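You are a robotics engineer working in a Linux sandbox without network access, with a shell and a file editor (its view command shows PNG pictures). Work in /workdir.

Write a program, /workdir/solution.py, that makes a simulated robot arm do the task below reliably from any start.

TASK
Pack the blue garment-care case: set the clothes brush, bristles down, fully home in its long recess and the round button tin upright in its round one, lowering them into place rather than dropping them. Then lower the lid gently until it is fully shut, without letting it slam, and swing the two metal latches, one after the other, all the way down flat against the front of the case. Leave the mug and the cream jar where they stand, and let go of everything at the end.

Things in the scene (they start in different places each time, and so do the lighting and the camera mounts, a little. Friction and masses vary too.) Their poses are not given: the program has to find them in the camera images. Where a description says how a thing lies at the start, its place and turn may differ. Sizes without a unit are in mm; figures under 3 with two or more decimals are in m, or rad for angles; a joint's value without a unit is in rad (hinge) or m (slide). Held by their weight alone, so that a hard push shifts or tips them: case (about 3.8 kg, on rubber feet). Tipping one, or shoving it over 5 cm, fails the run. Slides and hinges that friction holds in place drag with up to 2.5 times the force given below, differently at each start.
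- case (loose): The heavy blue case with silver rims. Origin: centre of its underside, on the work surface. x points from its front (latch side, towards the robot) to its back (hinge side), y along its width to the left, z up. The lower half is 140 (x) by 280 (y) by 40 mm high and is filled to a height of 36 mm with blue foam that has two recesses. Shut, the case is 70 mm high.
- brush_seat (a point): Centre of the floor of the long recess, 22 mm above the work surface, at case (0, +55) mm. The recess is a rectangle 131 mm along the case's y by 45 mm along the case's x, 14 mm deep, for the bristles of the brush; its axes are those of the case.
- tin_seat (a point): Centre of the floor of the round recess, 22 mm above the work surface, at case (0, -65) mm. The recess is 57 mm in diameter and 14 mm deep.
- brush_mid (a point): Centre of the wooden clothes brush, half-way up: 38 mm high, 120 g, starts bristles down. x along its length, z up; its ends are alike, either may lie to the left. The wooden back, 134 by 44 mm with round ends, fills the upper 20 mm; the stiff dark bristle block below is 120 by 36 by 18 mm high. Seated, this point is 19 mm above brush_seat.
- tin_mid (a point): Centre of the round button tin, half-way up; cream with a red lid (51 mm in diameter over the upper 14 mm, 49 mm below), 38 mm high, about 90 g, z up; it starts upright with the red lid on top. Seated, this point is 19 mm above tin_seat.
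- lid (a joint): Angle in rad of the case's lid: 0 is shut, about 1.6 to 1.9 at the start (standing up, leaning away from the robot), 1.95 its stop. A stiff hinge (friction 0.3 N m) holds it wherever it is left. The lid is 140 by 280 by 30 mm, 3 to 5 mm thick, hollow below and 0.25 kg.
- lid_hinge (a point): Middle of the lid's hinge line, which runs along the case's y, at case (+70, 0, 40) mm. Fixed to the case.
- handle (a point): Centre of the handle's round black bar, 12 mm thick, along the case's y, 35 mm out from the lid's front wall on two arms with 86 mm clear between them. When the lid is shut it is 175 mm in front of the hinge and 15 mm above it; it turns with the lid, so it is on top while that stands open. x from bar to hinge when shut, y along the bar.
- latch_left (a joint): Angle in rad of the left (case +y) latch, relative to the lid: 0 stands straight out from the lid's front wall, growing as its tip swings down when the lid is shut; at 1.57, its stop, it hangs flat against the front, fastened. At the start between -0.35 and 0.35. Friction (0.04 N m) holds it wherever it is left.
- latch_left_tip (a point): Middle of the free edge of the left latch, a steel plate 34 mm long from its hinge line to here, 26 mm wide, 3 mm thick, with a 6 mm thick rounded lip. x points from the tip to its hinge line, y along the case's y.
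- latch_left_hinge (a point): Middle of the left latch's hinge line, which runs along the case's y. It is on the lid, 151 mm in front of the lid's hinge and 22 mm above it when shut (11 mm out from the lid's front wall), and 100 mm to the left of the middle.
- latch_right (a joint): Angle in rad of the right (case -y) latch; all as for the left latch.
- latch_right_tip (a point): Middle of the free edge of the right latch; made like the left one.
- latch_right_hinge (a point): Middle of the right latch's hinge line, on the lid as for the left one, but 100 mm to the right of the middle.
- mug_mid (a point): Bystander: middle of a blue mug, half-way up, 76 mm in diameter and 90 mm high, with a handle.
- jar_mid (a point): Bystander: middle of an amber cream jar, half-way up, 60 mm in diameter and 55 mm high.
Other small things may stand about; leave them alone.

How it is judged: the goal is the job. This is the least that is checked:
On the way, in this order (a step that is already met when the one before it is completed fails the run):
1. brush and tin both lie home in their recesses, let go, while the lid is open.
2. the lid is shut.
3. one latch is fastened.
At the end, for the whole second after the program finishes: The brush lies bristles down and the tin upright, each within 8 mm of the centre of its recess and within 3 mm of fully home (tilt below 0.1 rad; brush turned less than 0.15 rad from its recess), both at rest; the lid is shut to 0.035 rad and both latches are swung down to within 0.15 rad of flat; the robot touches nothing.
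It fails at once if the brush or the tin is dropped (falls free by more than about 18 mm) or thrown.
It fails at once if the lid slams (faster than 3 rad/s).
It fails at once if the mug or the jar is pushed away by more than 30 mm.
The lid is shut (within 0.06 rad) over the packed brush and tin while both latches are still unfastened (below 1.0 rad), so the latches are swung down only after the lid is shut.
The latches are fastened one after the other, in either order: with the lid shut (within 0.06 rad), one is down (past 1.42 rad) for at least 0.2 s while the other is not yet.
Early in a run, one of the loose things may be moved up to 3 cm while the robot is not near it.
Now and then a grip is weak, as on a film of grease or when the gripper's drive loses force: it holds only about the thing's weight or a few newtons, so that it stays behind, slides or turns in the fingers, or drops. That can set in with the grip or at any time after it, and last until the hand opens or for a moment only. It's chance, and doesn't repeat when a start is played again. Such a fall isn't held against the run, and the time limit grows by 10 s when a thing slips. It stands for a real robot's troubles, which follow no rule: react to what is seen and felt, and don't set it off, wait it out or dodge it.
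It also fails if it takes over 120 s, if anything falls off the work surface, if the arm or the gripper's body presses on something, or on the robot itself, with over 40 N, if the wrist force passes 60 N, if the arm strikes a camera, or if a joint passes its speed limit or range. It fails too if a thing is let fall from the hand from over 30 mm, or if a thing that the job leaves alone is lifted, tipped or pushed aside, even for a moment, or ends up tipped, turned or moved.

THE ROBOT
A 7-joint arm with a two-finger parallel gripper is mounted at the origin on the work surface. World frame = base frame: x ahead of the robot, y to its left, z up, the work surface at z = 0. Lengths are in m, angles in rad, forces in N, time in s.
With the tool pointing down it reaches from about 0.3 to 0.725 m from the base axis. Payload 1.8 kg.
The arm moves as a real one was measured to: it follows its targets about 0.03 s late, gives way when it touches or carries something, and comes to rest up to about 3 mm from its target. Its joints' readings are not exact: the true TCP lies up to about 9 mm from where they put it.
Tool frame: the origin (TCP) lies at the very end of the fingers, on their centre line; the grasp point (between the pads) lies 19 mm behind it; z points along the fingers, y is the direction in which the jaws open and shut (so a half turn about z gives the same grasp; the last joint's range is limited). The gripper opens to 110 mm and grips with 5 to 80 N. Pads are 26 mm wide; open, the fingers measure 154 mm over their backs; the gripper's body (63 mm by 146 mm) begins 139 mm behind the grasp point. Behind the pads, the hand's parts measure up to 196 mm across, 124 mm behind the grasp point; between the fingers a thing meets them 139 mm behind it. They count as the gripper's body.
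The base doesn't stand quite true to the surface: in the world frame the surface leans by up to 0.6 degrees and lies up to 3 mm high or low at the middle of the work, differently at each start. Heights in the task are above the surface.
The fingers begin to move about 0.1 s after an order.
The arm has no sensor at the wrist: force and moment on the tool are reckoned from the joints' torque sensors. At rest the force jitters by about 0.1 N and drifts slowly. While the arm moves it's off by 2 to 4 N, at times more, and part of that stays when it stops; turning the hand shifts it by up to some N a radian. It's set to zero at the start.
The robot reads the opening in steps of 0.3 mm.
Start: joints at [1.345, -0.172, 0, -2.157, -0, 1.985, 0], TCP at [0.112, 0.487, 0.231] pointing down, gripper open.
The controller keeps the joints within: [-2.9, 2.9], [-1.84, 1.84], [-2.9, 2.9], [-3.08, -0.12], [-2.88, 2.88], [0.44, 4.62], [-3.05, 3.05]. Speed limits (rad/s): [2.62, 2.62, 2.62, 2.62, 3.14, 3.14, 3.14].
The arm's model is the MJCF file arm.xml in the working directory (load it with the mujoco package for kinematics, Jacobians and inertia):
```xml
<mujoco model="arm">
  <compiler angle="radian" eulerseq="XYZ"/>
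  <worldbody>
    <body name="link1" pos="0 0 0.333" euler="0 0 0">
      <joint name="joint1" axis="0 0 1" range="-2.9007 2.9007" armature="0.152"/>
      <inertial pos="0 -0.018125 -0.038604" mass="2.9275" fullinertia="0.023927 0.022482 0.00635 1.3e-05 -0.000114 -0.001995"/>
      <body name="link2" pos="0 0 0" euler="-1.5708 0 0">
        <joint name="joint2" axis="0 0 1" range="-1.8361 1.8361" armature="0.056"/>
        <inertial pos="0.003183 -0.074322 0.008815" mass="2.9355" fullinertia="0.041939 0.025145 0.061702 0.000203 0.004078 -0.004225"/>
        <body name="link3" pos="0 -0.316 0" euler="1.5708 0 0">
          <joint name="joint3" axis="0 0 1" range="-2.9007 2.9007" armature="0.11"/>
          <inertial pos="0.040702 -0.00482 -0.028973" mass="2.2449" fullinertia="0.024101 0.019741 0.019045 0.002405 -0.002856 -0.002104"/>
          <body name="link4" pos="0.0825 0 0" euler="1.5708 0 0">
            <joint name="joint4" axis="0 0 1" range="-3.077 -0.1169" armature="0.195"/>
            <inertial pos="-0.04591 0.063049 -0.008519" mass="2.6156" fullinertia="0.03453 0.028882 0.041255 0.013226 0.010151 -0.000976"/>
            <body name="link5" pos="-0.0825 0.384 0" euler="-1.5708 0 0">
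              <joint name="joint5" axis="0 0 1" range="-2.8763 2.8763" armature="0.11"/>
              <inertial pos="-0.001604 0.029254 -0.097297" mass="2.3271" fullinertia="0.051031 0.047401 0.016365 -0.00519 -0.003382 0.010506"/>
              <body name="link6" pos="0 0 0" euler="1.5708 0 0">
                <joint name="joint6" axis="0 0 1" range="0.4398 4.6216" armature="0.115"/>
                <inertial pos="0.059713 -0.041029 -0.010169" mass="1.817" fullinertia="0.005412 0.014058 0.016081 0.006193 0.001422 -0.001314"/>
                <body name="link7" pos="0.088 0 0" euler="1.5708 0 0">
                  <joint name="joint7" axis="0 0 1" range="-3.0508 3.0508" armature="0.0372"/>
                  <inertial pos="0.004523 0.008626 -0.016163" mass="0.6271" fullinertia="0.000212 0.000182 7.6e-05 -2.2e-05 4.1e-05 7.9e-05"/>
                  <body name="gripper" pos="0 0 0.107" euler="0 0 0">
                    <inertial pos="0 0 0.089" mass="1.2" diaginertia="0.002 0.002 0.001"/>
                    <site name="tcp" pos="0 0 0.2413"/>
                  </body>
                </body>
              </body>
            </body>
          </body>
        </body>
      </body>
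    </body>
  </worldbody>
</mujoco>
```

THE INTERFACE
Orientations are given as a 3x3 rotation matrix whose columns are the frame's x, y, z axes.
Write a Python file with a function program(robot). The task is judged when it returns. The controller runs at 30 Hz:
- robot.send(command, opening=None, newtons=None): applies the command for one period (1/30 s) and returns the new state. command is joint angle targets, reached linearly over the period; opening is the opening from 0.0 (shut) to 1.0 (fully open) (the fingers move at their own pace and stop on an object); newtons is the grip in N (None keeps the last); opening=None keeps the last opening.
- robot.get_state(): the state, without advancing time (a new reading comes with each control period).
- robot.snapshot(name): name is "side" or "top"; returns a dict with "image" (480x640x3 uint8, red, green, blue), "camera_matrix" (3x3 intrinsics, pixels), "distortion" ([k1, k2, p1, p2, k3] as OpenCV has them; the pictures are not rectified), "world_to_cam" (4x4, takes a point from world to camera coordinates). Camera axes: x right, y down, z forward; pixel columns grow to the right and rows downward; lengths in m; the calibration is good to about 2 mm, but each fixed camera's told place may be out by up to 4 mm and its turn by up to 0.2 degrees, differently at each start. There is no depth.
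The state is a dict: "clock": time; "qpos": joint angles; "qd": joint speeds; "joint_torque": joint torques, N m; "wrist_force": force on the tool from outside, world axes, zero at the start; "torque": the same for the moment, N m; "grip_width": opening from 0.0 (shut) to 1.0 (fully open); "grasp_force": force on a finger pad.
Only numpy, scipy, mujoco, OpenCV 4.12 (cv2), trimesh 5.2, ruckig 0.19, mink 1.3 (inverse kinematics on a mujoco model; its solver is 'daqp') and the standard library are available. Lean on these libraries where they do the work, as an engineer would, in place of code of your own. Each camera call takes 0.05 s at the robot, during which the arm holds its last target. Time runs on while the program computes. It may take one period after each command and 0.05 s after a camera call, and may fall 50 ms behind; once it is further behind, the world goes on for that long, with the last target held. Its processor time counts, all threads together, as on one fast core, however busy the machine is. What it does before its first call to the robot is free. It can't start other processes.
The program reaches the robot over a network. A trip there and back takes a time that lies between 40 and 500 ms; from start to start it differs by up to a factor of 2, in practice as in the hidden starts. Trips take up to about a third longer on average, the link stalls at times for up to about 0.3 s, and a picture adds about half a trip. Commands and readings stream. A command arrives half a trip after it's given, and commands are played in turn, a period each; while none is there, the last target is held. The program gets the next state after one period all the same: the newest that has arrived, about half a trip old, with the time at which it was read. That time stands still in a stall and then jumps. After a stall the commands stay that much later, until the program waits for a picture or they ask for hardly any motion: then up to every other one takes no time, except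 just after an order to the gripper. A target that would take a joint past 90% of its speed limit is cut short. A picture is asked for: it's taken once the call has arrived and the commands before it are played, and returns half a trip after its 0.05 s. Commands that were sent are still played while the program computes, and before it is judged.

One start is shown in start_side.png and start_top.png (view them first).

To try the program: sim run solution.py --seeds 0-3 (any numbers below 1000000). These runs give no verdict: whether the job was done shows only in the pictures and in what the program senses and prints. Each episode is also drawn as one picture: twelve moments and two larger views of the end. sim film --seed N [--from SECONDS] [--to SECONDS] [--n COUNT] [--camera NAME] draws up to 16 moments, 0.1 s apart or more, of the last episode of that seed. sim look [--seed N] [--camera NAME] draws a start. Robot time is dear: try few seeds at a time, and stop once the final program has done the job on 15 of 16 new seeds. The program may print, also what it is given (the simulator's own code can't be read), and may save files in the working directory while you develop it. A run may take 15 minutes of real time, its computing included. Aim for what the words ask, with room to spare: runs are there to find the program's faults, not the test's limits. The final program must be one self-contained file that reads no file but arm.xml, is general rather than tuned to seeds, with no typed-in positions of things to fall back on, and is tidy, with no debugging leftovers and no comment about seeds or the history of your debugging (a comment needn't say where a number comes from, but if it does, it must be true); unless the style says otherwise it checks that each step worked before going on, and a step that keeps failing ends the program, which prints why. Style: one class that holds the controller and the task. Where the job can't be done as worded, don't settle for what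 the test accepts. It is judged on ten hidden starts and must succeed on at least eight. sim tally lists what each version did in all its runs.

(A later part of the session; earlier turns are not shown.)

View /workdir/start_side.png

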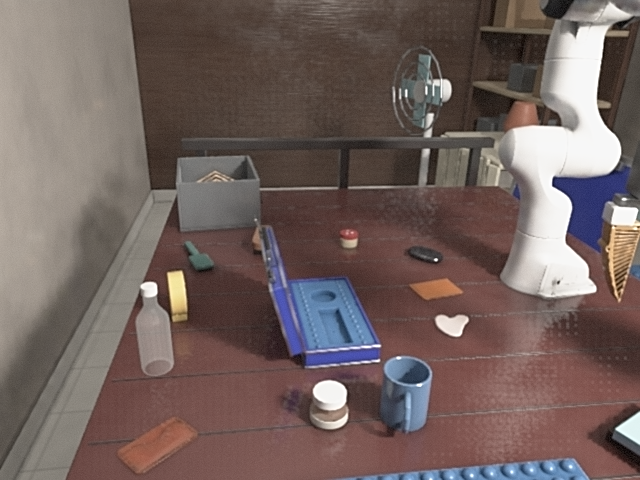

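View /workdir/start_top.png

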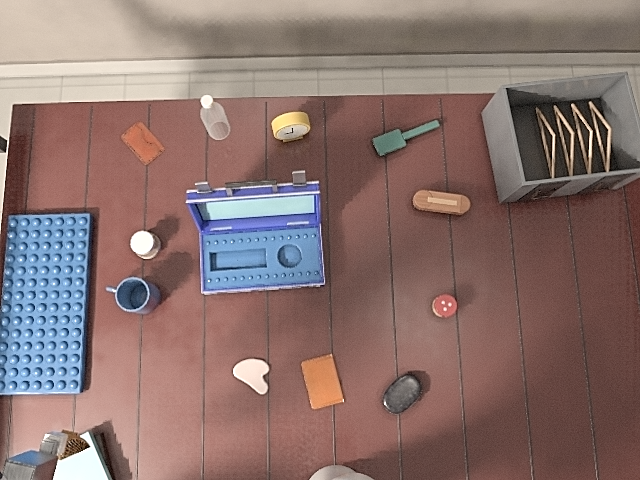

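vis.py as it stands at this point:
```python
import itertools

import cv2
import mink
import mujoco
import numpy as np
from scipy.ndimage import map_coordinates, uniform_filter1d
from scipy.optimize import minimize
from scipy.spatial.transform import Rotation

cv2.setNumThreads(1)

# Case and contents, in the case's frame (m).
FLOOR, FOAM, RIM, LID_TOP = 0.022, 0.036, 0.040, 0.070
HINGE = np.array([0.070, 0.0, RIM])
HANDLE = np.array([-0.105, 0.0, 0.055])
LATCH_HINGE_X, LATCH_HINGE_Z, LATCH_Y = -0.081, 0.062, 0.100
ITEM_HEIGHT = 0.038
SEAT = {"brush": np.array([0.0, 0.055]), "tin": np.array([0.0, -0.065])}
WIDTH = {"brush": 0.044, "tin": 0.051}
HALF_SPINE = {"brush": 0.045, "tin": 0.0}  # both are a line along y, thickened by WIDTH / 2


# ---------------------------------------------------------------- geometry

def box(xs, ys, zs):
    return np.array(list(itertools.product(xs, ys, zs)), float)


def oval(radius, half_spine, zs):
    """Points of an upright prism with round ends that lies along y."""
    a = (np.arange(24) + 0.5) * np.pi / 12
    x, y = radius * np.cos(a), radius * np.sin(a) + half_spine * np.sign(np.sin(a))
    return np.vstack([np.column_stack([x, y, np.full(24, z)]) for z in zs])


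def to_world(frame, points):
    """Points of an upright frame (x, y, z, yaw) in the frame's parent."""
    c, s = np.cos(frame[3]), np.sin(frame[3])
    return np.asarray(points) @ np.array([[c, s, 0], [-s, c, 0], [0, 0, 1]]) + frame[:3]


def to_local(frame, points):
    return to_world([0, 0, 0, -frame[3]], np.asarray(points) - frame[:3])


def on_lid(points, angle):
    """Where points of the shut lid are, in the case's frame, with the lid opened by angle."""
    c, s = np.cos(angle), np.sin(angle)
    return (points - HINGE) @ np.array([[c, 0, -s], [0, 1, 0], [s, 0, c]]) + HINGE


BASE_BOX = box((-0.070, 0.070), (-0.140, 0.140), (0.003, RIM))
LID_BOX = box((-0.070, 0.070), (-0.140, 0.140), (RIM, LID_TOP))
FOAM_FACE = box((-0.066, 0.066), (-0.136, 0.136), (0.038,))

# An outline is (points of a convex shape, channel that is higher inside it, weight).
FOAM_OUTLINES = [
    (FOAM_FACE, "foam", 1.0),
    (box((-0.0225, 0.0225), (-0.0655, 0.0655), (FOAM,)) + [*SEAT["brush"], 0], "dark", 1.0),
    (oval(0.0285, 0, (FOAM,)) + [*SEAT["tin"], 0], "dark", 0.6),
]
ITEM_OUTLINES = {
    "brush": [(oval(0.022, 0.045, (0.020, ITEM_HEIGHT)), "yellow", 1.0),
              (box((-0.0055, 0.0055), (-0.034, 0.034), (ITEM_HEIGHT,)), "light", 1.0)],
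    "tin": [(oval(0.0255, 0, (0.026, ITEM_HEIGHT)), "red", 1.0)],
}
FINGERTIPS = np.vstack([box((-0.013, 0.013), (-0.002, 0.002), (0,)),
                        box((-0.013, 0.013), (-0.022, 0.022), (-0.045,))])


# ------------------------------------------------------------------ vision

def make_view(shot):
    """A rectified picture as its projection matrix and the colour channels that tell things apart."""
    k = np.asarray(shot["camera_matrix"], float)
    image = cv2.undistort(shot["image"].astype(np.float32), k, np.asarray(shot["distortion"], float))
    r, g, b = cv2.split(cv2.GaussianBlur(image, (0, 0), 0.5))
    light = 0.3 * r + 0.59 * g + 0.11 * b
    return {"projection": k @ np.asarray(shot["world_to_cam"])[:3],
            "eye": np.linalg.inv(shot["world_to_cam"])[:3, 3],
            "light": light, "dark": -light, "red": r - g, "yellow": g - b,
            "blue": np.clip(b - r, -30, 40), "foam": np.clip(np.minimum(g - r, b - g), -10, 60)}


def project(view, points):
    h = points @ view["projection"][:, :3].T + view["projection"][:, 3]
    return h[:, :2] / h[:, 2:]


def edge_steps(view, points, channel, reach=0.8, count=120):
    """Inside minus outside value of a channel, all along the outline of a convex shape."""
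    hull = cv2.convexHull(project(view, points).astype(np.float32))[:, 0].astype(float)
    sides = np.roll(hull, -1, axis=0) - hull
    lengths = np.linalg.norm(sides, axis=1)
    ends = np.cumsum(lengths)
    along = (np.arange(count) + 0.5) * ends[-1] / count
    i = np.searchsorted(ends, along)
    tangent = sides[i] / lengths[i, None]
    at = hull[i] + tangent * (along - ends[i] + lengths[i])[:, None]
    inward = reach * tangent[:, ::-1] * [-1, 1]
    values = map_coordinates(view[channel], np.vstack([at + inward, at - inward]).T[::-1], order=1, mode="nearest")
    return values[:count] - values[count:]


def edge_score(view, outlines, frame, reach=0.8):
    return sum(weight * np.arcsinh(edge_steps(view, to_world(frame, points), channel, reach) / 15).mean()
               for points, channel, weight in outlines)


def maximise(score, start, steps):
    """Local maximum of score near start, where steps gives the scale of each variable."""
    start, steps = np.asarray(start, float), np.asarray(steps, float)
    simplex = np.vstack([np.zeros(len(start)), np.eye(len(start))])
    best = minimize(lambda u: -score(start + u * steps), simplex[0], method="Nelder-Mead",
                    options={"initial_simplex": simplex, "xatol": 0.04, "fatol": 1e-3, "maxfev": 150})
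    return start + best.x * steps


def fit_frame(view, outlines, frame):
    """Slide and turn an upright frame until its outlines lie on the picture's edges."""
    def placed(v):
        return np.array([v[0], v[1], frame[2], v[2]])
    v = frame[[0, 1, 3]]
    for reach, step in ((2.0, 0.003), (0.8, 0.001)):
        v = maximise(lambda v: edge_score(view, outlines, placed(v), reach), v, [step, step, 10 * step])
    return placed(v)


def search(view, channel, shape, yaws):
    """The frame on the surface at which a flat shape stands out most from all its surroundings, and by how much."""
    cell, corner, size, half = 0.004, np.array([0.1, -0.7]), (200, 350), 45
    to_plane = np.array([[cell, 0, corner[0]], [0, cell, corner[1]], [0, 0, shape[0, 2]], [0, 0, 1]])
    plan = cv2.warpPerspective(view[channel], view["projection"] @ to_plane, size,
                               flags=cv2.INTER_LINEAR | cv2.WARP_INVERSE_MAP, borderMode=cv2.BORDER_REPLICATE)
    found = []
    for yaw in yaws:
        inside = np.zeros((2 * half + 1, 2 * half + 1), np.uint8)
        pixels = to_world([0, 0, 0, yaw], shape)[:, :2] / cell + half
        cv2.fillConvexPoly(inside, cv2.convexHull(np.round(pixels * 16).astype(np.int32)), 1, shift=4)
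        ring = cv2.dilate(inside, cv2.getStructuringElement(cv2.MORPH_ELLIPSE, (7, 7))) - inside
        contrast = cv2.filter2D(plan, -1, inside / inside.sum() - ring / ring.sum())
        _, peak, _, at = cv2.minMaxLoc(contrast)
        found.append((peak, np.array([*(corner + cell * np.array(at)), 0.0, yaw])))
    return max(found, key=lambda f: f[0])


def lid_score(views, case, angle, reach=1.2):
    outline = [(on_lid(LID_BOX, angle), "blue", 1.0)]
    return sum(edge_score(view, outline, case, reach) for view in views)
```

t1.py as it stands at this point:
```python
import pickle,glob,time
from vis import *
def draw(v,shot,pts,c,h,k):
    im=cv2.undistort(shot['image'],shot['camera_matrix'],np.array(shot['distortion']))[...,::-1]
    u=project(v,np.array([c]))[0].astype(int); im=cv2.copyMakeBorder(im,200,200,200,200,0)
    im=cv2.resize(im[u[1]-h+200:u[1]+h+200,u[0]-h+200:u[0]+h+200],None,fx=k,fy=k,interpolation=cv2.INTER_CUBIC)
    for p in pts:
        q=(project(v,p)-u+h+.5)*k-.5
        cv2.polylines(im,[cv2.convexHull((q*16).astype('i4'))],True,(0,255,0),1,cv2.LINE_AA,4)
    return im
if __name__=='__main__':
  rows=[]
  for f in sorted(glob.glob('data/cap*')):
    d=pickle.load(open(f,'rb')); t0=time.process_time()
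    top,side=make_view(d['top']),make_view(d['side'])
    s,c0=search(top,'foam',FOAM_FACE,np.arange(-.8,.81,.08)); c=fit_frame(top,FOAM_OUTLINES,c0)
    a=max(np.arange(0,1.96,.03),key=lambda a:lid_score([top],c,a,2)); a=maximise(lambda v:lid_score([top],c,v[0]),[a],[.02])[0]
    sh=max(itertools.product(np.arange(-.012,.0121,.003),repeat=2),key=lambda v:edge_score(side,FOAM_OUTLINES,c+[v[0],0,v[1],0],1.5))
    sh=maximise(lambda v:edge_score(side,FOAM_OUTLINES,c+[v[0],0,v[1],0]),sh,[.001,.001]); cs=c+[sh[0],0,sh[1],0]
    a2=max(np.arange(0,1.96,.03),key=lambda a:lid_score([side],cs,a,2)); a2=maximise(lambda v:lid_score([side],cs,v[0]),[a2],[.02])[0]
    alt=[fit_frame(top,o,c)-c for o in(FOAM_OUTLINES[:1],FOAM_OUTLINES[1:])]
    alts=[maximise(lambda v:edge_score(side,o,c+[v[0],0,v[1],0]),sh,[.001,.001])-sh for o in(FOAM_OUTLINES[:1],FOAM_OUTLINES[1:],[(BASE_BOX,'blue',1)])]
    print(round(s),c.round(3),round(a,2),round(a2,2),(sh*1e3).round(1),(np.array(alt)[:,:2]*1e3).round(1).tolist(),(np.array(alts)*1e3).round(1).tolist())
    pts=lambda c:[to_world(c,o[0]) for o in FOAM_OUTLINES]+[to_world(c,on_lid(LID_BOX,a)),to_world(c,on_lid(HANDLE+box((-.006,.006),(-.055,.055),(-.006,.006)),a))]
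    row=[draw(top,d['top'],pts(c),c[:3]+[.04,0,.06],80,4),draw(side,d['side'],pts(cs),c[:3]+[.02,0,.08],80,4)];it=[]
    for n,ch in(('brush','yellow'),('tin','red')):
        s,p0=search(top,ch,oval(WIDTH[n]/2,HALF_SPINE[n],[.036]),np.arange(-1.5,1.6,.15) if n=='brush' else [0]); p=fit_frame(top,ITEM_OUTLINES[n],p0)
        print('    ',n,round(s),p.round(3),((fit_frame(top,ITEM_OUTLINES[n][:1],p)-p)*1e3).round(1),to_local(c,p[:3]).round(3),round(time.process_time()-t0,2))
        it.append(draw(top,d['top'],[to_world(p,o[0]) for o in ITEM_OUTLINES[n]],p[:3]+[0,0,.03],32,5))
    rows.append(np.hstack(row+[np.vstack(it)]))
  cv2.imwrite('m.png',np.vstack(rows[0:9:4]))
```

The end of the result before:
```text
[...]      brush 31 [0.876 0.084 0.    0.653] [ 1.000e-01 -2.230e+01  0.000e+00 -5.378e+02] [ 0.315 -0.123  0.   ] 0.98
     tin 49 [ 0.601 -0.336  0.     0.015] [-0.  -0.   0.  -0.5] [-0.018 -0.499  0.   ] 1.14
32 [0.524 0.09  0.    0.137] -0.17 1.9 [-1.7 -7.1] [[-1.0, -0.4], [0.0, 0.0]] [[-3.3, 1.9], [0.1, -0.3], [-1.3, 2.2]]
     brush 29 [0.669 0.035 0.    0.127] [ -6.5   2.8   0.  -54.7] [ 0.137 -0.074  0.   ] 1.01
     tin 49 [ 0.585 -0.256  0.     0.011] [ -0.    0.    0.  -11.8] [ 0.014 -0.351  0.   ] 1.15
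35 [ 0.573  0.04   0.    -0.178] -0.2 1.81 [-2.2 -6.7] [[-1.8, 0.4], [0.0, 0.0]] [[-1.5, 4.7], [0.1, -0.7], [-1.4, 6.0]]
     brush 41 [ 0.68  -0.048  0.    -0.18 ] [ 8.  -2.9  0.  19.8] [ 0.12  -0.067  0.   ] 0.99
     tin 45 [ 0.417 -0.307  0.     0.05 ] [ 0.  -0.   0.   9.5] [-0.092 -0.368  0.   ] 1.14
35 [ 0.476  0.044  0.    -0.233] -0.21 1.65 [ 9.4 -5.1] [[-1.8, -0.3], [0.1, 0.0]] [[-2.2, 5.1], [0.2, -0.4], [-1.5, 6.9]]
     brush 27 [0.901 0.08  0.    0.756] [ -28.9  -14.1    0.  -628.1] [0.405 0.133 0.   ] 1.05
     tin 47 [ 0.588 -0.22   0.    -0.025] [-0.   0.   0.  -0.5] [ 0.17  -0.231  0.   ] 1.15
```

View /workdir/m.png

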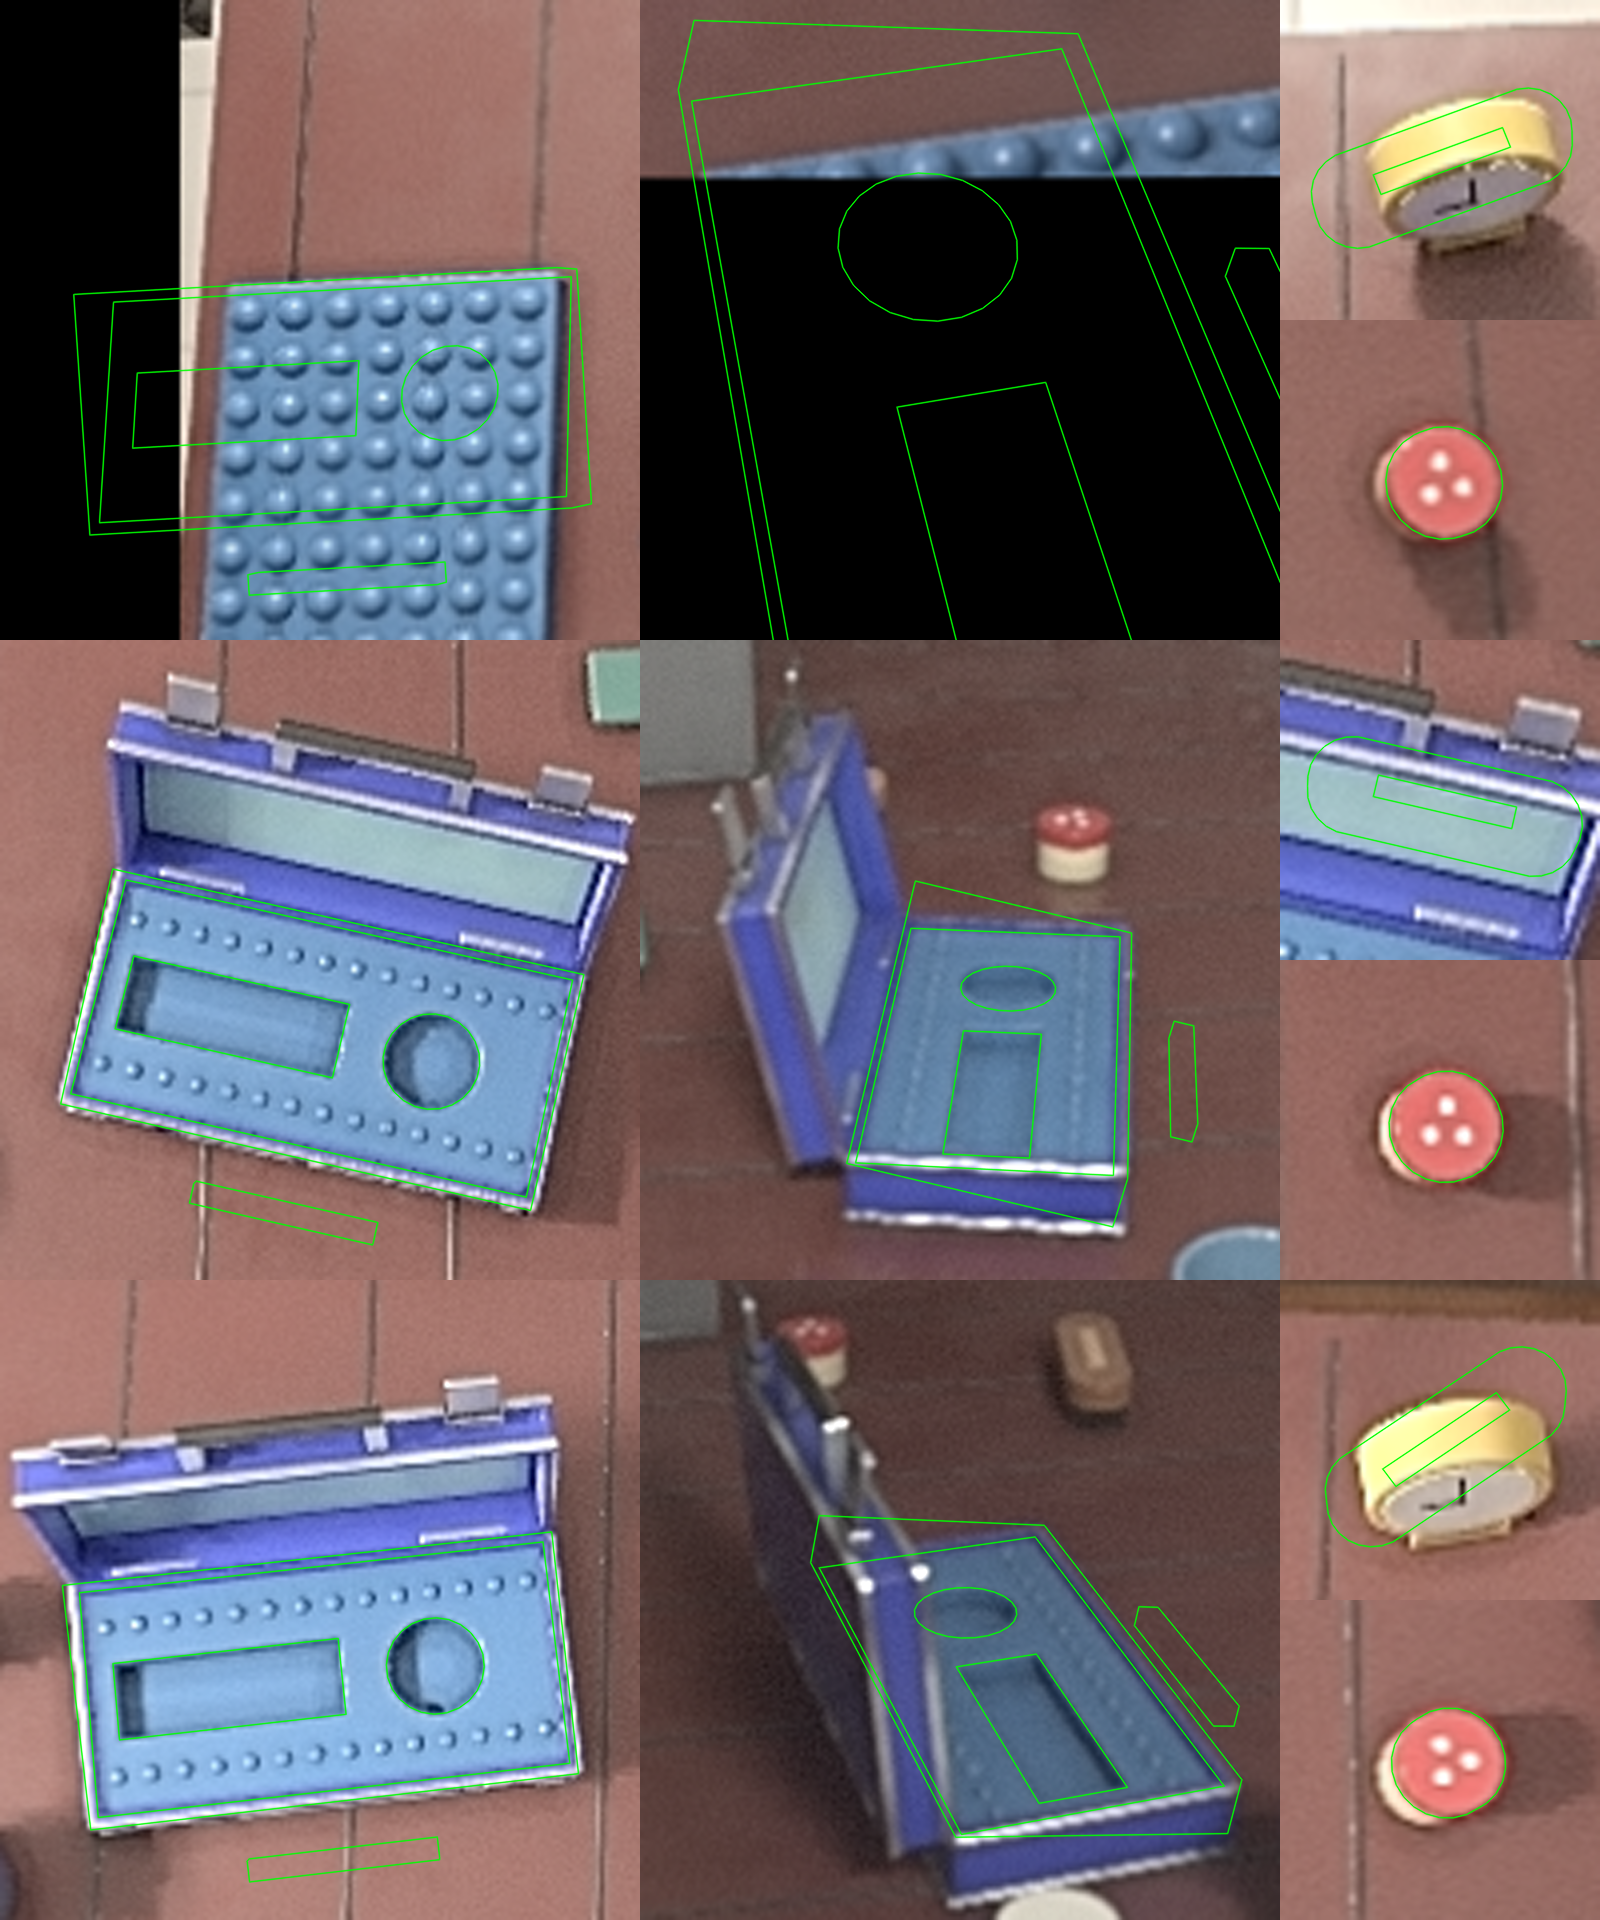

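```bash
cd /workdir; python - <<'E'
s=open('vis.py').read()
s=s[:s.index('def search(')]+'''def find(view, channel, shape, yaws, outlines, height=lambda frame: 0.0):
    """The best fit of the outlines, and its score, among the places in reach where a flat shape stands out."""
    cell, corner, size, half = 0.005, np.array([0.1, -0.7]), (150, 280), 36
    to_plane = np.array([[cell, 0, corner[0]], [0, cell, corner[1]], [0, 0, shape[0, 2]], [0, 0, 1]])
    plan = cv2.warpPerspective(view[channel], view["projection"] @ to_plane, size,
                               flags=cv2.INTER_LINEAR | cv2.WARP_INVERSE_MAP)
    contrasts = []
    for yaw in yaws:
        inside = np.zeros((2 * half + 1, 2 * half + 1), np.uint8)
        pixels = to_world([0, 0, 0, yaw], shape)[:, :2] / cell + half
        cv2.fillConvexPoly(inside, cv2.convexHull(np.round(pixels * 16).astype(np.int32)), 1, shift=4)
        ring = cv2.dilate(inside, cv2.getStructuringElement(cv2.MORPH_ELLIPSE, (7, 7))) - inside
        contrasts.append(cv2.filter2D(plan, -1, inside / inside.sum() - ring / ring.sum()))
    x, y = np.meshgrid(corner[0] + cell * np.arange(size[0]), corner[1] + cell * np.arange(size[1]))
    contrast, turn = np.max(contrasts, axis=0), np.argmax(contrasts, axis=0)
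    contrast[(np.hypot(x, y) < 0.25) | (np.hypot(x, y) > 0.8)] = 0
    fits, strongest = [], contrast.max()
    while len(fits) < 3 and (not fits or contrast.max() > 0.6 * strongest):
        at = np.unravel_index(contrast.argmax(), contrast.shape)
        contrast[np.hypot(x - x[at], y - y[at]) < 0.08] = 0
        frame = np.array([x[at], y[at], 0.0, yaws[turn[at]]])
        frame[2] = height(frame)
        frame[:2] += (view["eye"][:2] - frame[:2]) * frame[2] / view["eye"][2]
        frame = fit_frame(view, outlines, frame)
        fits.append((frame, edge_score(view, outlines, frame)))
    return max(fits, key=lambda fit: fit[1])


def lid_angle(views, case):
    """The lid's angle: roughly from the blue area that the case covers, then from the lid's outline."""
    blueness = [np.where(view["blue"] > 12, 1.0, -1.0).astype(np.float32) for view in views]

    def coverage(angle):
        total = 0.0
        for view, blue in zip(views, blueness):
            mask = np.zeros(blue.shape, np.uint8)
            for part in (BASE_BOX, on_lid(LID_BOX, angle)):
                pixels = np.round(project(view, to_world(case, part))).astype(np.int32)
                cv2.fillConvexPoly(mask, cv2.convexHull(pixels), 1)
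            total += cv2.mean(blue, mask)[0] * cv2.countNonZero(mask)
        return total

    def outline(angle):
        return sum(edge_score(view, [(on_lid(LID_BOX, angle), "blue", 1.0)], case, 1.2) for view in views)

    rough = max(np.arange(0.0, 1.96, 0.05), key=coverage)
    return max(np.clip(rough + np.arange(-0.1, 0.101, 0.01), 0.0, 1.95), key=outline)


def side_shift(view, case):
    """How far the side camera sees the case from where the top camera does, across its line of sight."""
    def score(v, reach=0.8):
        return edge_score(view, FOAM_OUTLINES, case + [v[0], 0, v[1], 0], reach)
    rough = max(itertools.product(np.arange(-0.018, 0.0181, 0.003), repeat=2), key=lambda v: score(v, 1.5))
    x, z = maximise(score, rough, [0.001, 0.001])
    return np.array([x, 0.0, z])


def shifted(view, shift):
    """The view with its camera's place corrected, so that what it saw shifted is seen in place."""
    projection = view["projection"].copy()
    projection[:, 3] += projection[:, :3] @ shift
    return {**view, "projection": projection}
'''
s=s.replace('"yellow": g - b,\n','"yellow": g - b,\n            "wood": np.clip(np.minimum(g - b, 1.5 * (r - g)), 0, 50), "crimson": np.clip(r - g - 2 * np.abs(g - b), 40, 150),\n')
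open('vis.py','w').write(s)
s=open('t1.py').read()
s=s[:s.index("    s,c0=search")]+'''    c,s=find(top,'foam',FOAM_FACE,np.arange(-.8,.81,.08),FOAM_OUTLINES); t1=time.process_time()-t0
    sh=side_shift(side,c); side=shifted(side,sh); a=lid_angle([top,side],c); t2=time.process_time()-t0
    print(round(s,2),c.round(3),np.round([a,lid_angle([top],c),lid_angle([side],c)],2),(sh*1e3).round(1),round(t1,2),round(t2,2))
    pts=[to_world(c,o[0]) for o in FOAM_OUTLINES]+[to_world(c,BASE_BOX),to_world(c,on_lid(LID_BOX,a)),to_world(c,on_lid(HANDLE+box((-.006,.006),(-.055,.055),(-.006,.006)),a))]
    row=[draw(top,d['top'],pts,c[:3]+[.04,0,.06],80,4),draw(side,d['side'],pts,c[:3]+[.02,0,.08],80,4)];it=[]
    for n,ch in(('brush','wood'),('tin','crimson')):
        t0=time.process_time()
        p,s=find(top,ch,oval(WIDTH[n]/2,HALF_SPINE[n],[.036]),np.arange(-1.5,1.6,.15) if n=='brush' else [0],ITEM_OUTLINES[n]); t1=time.process_time()-t0
        print('    ',n,round(s,2),p.round(3),((fit_frame(top,ITEM_OUTLINES[n][:1],p)-p)*1e3).round(1),to_local(c,p[:3]).round(3),round(t1,2))
        it.append(draw(top,d['top'],[to_world(p,o[0]) for o in ITEM_OUTLINES[n]],p[:3]+[0,0,.03],32,5))
    rows.append(np.hstack(row+[np.vstack(it)]))
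  cv2.imwrite('m.png',np.vstack([rows[i] for i in(0,4,11)]))
'''
open('t1.py','w').write(s)
E
OMP_NUM_THREADS=1 python t1.py
```

View /workdir/m.png

```text
3.25 [0.522 0.18  0.    0.224] [1.88 1.8  1.88] [5.4 0.  3.1] 0.3 0.58
     brush 2.3 [ 0.616 -0.271  0.    -0.185] [  1.   -1.3   0.  -12.8] [-0.008 -0.46   0.   ] 0.31
     tin 1.23 [ 0.416 -0.263  0.     0.07 ] [ 0.  0.  0. -1.] [-0.202 -0.408  0.   ] 0.07
3.95 [ 0.549  0.063  0.    -0.244] [1.59 1.59 1.6 ] [-5.7  0.   0.9] 0.27 0.54
     brush 2.12 [ 0.609 -0.188  0.     0.432] [ 0.7 -0.4  0.  -0.3] [ 0.119 -0.229  0.   ] 0.29
     tin 1.28 [ 0.464 -0.268  0.     0.006] [-0.1  0.   0.  22. ] [-0.003 -0.341  0.   ] 0.04
3.91 [0.553 0.069 0.    0.039] [1.76 1.75 1.76] [-2.2  0.  -2.7] 0.38 0.65
     brush 2.31 [ 0.633 -0.345  0.    -0.208] [ 1.1 -0.6  0.  -2.9] [ 0.063 -0.416  0.   ] 0.25
     tin 1.26 [ 0.433 -0.333  0.     0.002] [-0.   0.   0.   0.2] [-0.136 -0.396  0.   ] 0.04
3.9 [ 0.548  0.153  0.    -0.112] [1.87 1.88 1.86] [ 0.9  0.  -2.4] 0.26 0.45
     brush 2.21 [ 0.366 -0.321  0.    -0.345] [ 0.1 -0.1  0.   2.8] [-0.128 -0.491  0.   ] 0.21
     tin 1.25 [ 0.558 -0.272  0.    -0.051] [ -0.    0.    0.  -13.1] [ 0.058 -0.421  0.   ] 0.05
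3.87 [ 0.547  0.079  0.    -0.209] [1.78 1.79 1.77] [-1.   0.  -7.3] 0.3 0.5
     brush 2.16 [ 0.614 -0.277  0.    -0.38 ] [ 0.4 -0.7  0.   4.2] [ 0.14  -0.333  0.   ] 0.24
     tin 1.35 [ 0.45  -0.225  0.     0.086] [0.  0.  0.  0.5] [-0.031 -0.317  0.   ] 0.06
3.81 [ 0.56   0.045  0.    -0.21 ] [1.82 1.83 1.81] [ 0.5  0.  -0.5] 0.27 0.46
     brush 1.94 [ 0.619 -0.306  0.    -0.24 ] [ 0.7 -1.   0.  10.3] [ 0.131 -0.331  0.   ] 0.24
     tin 1.22 [ 0.468 -0.337  0.     0.009] [  -0.     0.     0.  -117.8] [-0.01  -0.393  0.   ] 0.05
3.64 [ 0.525  0.095  0.    -0.059] [1.88 1.88 1.88] [-1.7  0.   0.7] 0.31 0.52
     brush 2.17 [ 0.463 -0.221  0.    -0.13 ] [ 0.4 -0.6  0.  -8.6] [-0.043 -0.318  0.   ] 0.23
     tin 1.15 [ 0.555 -0.296  0.    -0.013] [ 0.   0.   0.  -0.6] [ 0.053 -0.388  0.   ] 0.04
3.87 [ 0.546  0.139  0.    -0.136] [1.72 1.72 1.72] [-1.4  0.  -0.4] 0.19 0.38
     brush 2.34 [ 0.585 -0.299  0.     0.028] [ 1.1 -0.4  0.  -5.8] [ 0.098 -0.429  0.   ] 0.23
     tin 1.31 [ 0.459 -0.295  0.     0.049] [-0.   0.   0.  -0.1] [-0.027 -0.442  0.   ] 0.05
3.89 [0.547 0.161 0.    0.143] [1.64 1.64 0.01] [-2.   0.   1.8] 0.18 0.38
     brush 2.18 [ 0.402 -0.265  0.    -0.108] [ 0.7 -0.5  0.  -0.5] [-0.204 -0.401  0.   ] 0.2
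     tin 1.41 [ 0.601 -0.336  0.     0.015] [0.  0.  0.  0.4] [-0.018 -0.499  0.   ] 0.04
3.88 [0.524 0.09  0.    0.136] [1.86 1.84 1.9 ] [-1.7  0.  -7.1] 0.25 0.44
     brush 2.05 [ 0.468 -0.257  0.     0.41 ] [ 0.4 -1.1  0.  -7.8] [-0.102 -0.337  0.   ] 0.23
     tin 1.33 [ 0.585 -0.256  0.     0.011] [ -0.1   0.    0.  -10.1] [ 0.014 -0.351  0.   ] 0.04
3.61 [ 0.573  0.04   0.    -0.178] [1.82 1.82 1.81] [-2.2  0.  -6.7] 0.27 0.45
     brush 2.04 [ 0.559 -0.275  0.     0.098] [ 0.9 -0.7  0.  -1. ] [ 0.042 -0.312  0.   ] 0.21
     tin 1.26 [ 0.417 -0.307  0.     0.049] [-0.   0.   0.   0.1] [-0.092 -0.369  0.   ] 0.05
3.88 [ 0.476  0.044  0.    -0.233] [1.65 1.65 1.65] [ 9.4  0.  -5.1] 0.28 0.46
     brush 2.27 [ 0.397 -0.289  0.    -0.321] [ 0.1 -0.4  0.  -4.2] [ 0.    -0.343  0.   ] 0.21
     tin 1.3 [ 0.588 -0.22   0.     0.039] [-0.  -0.   0.  33.4] [ 0.17  -0.231  0.   ] 0.05
```

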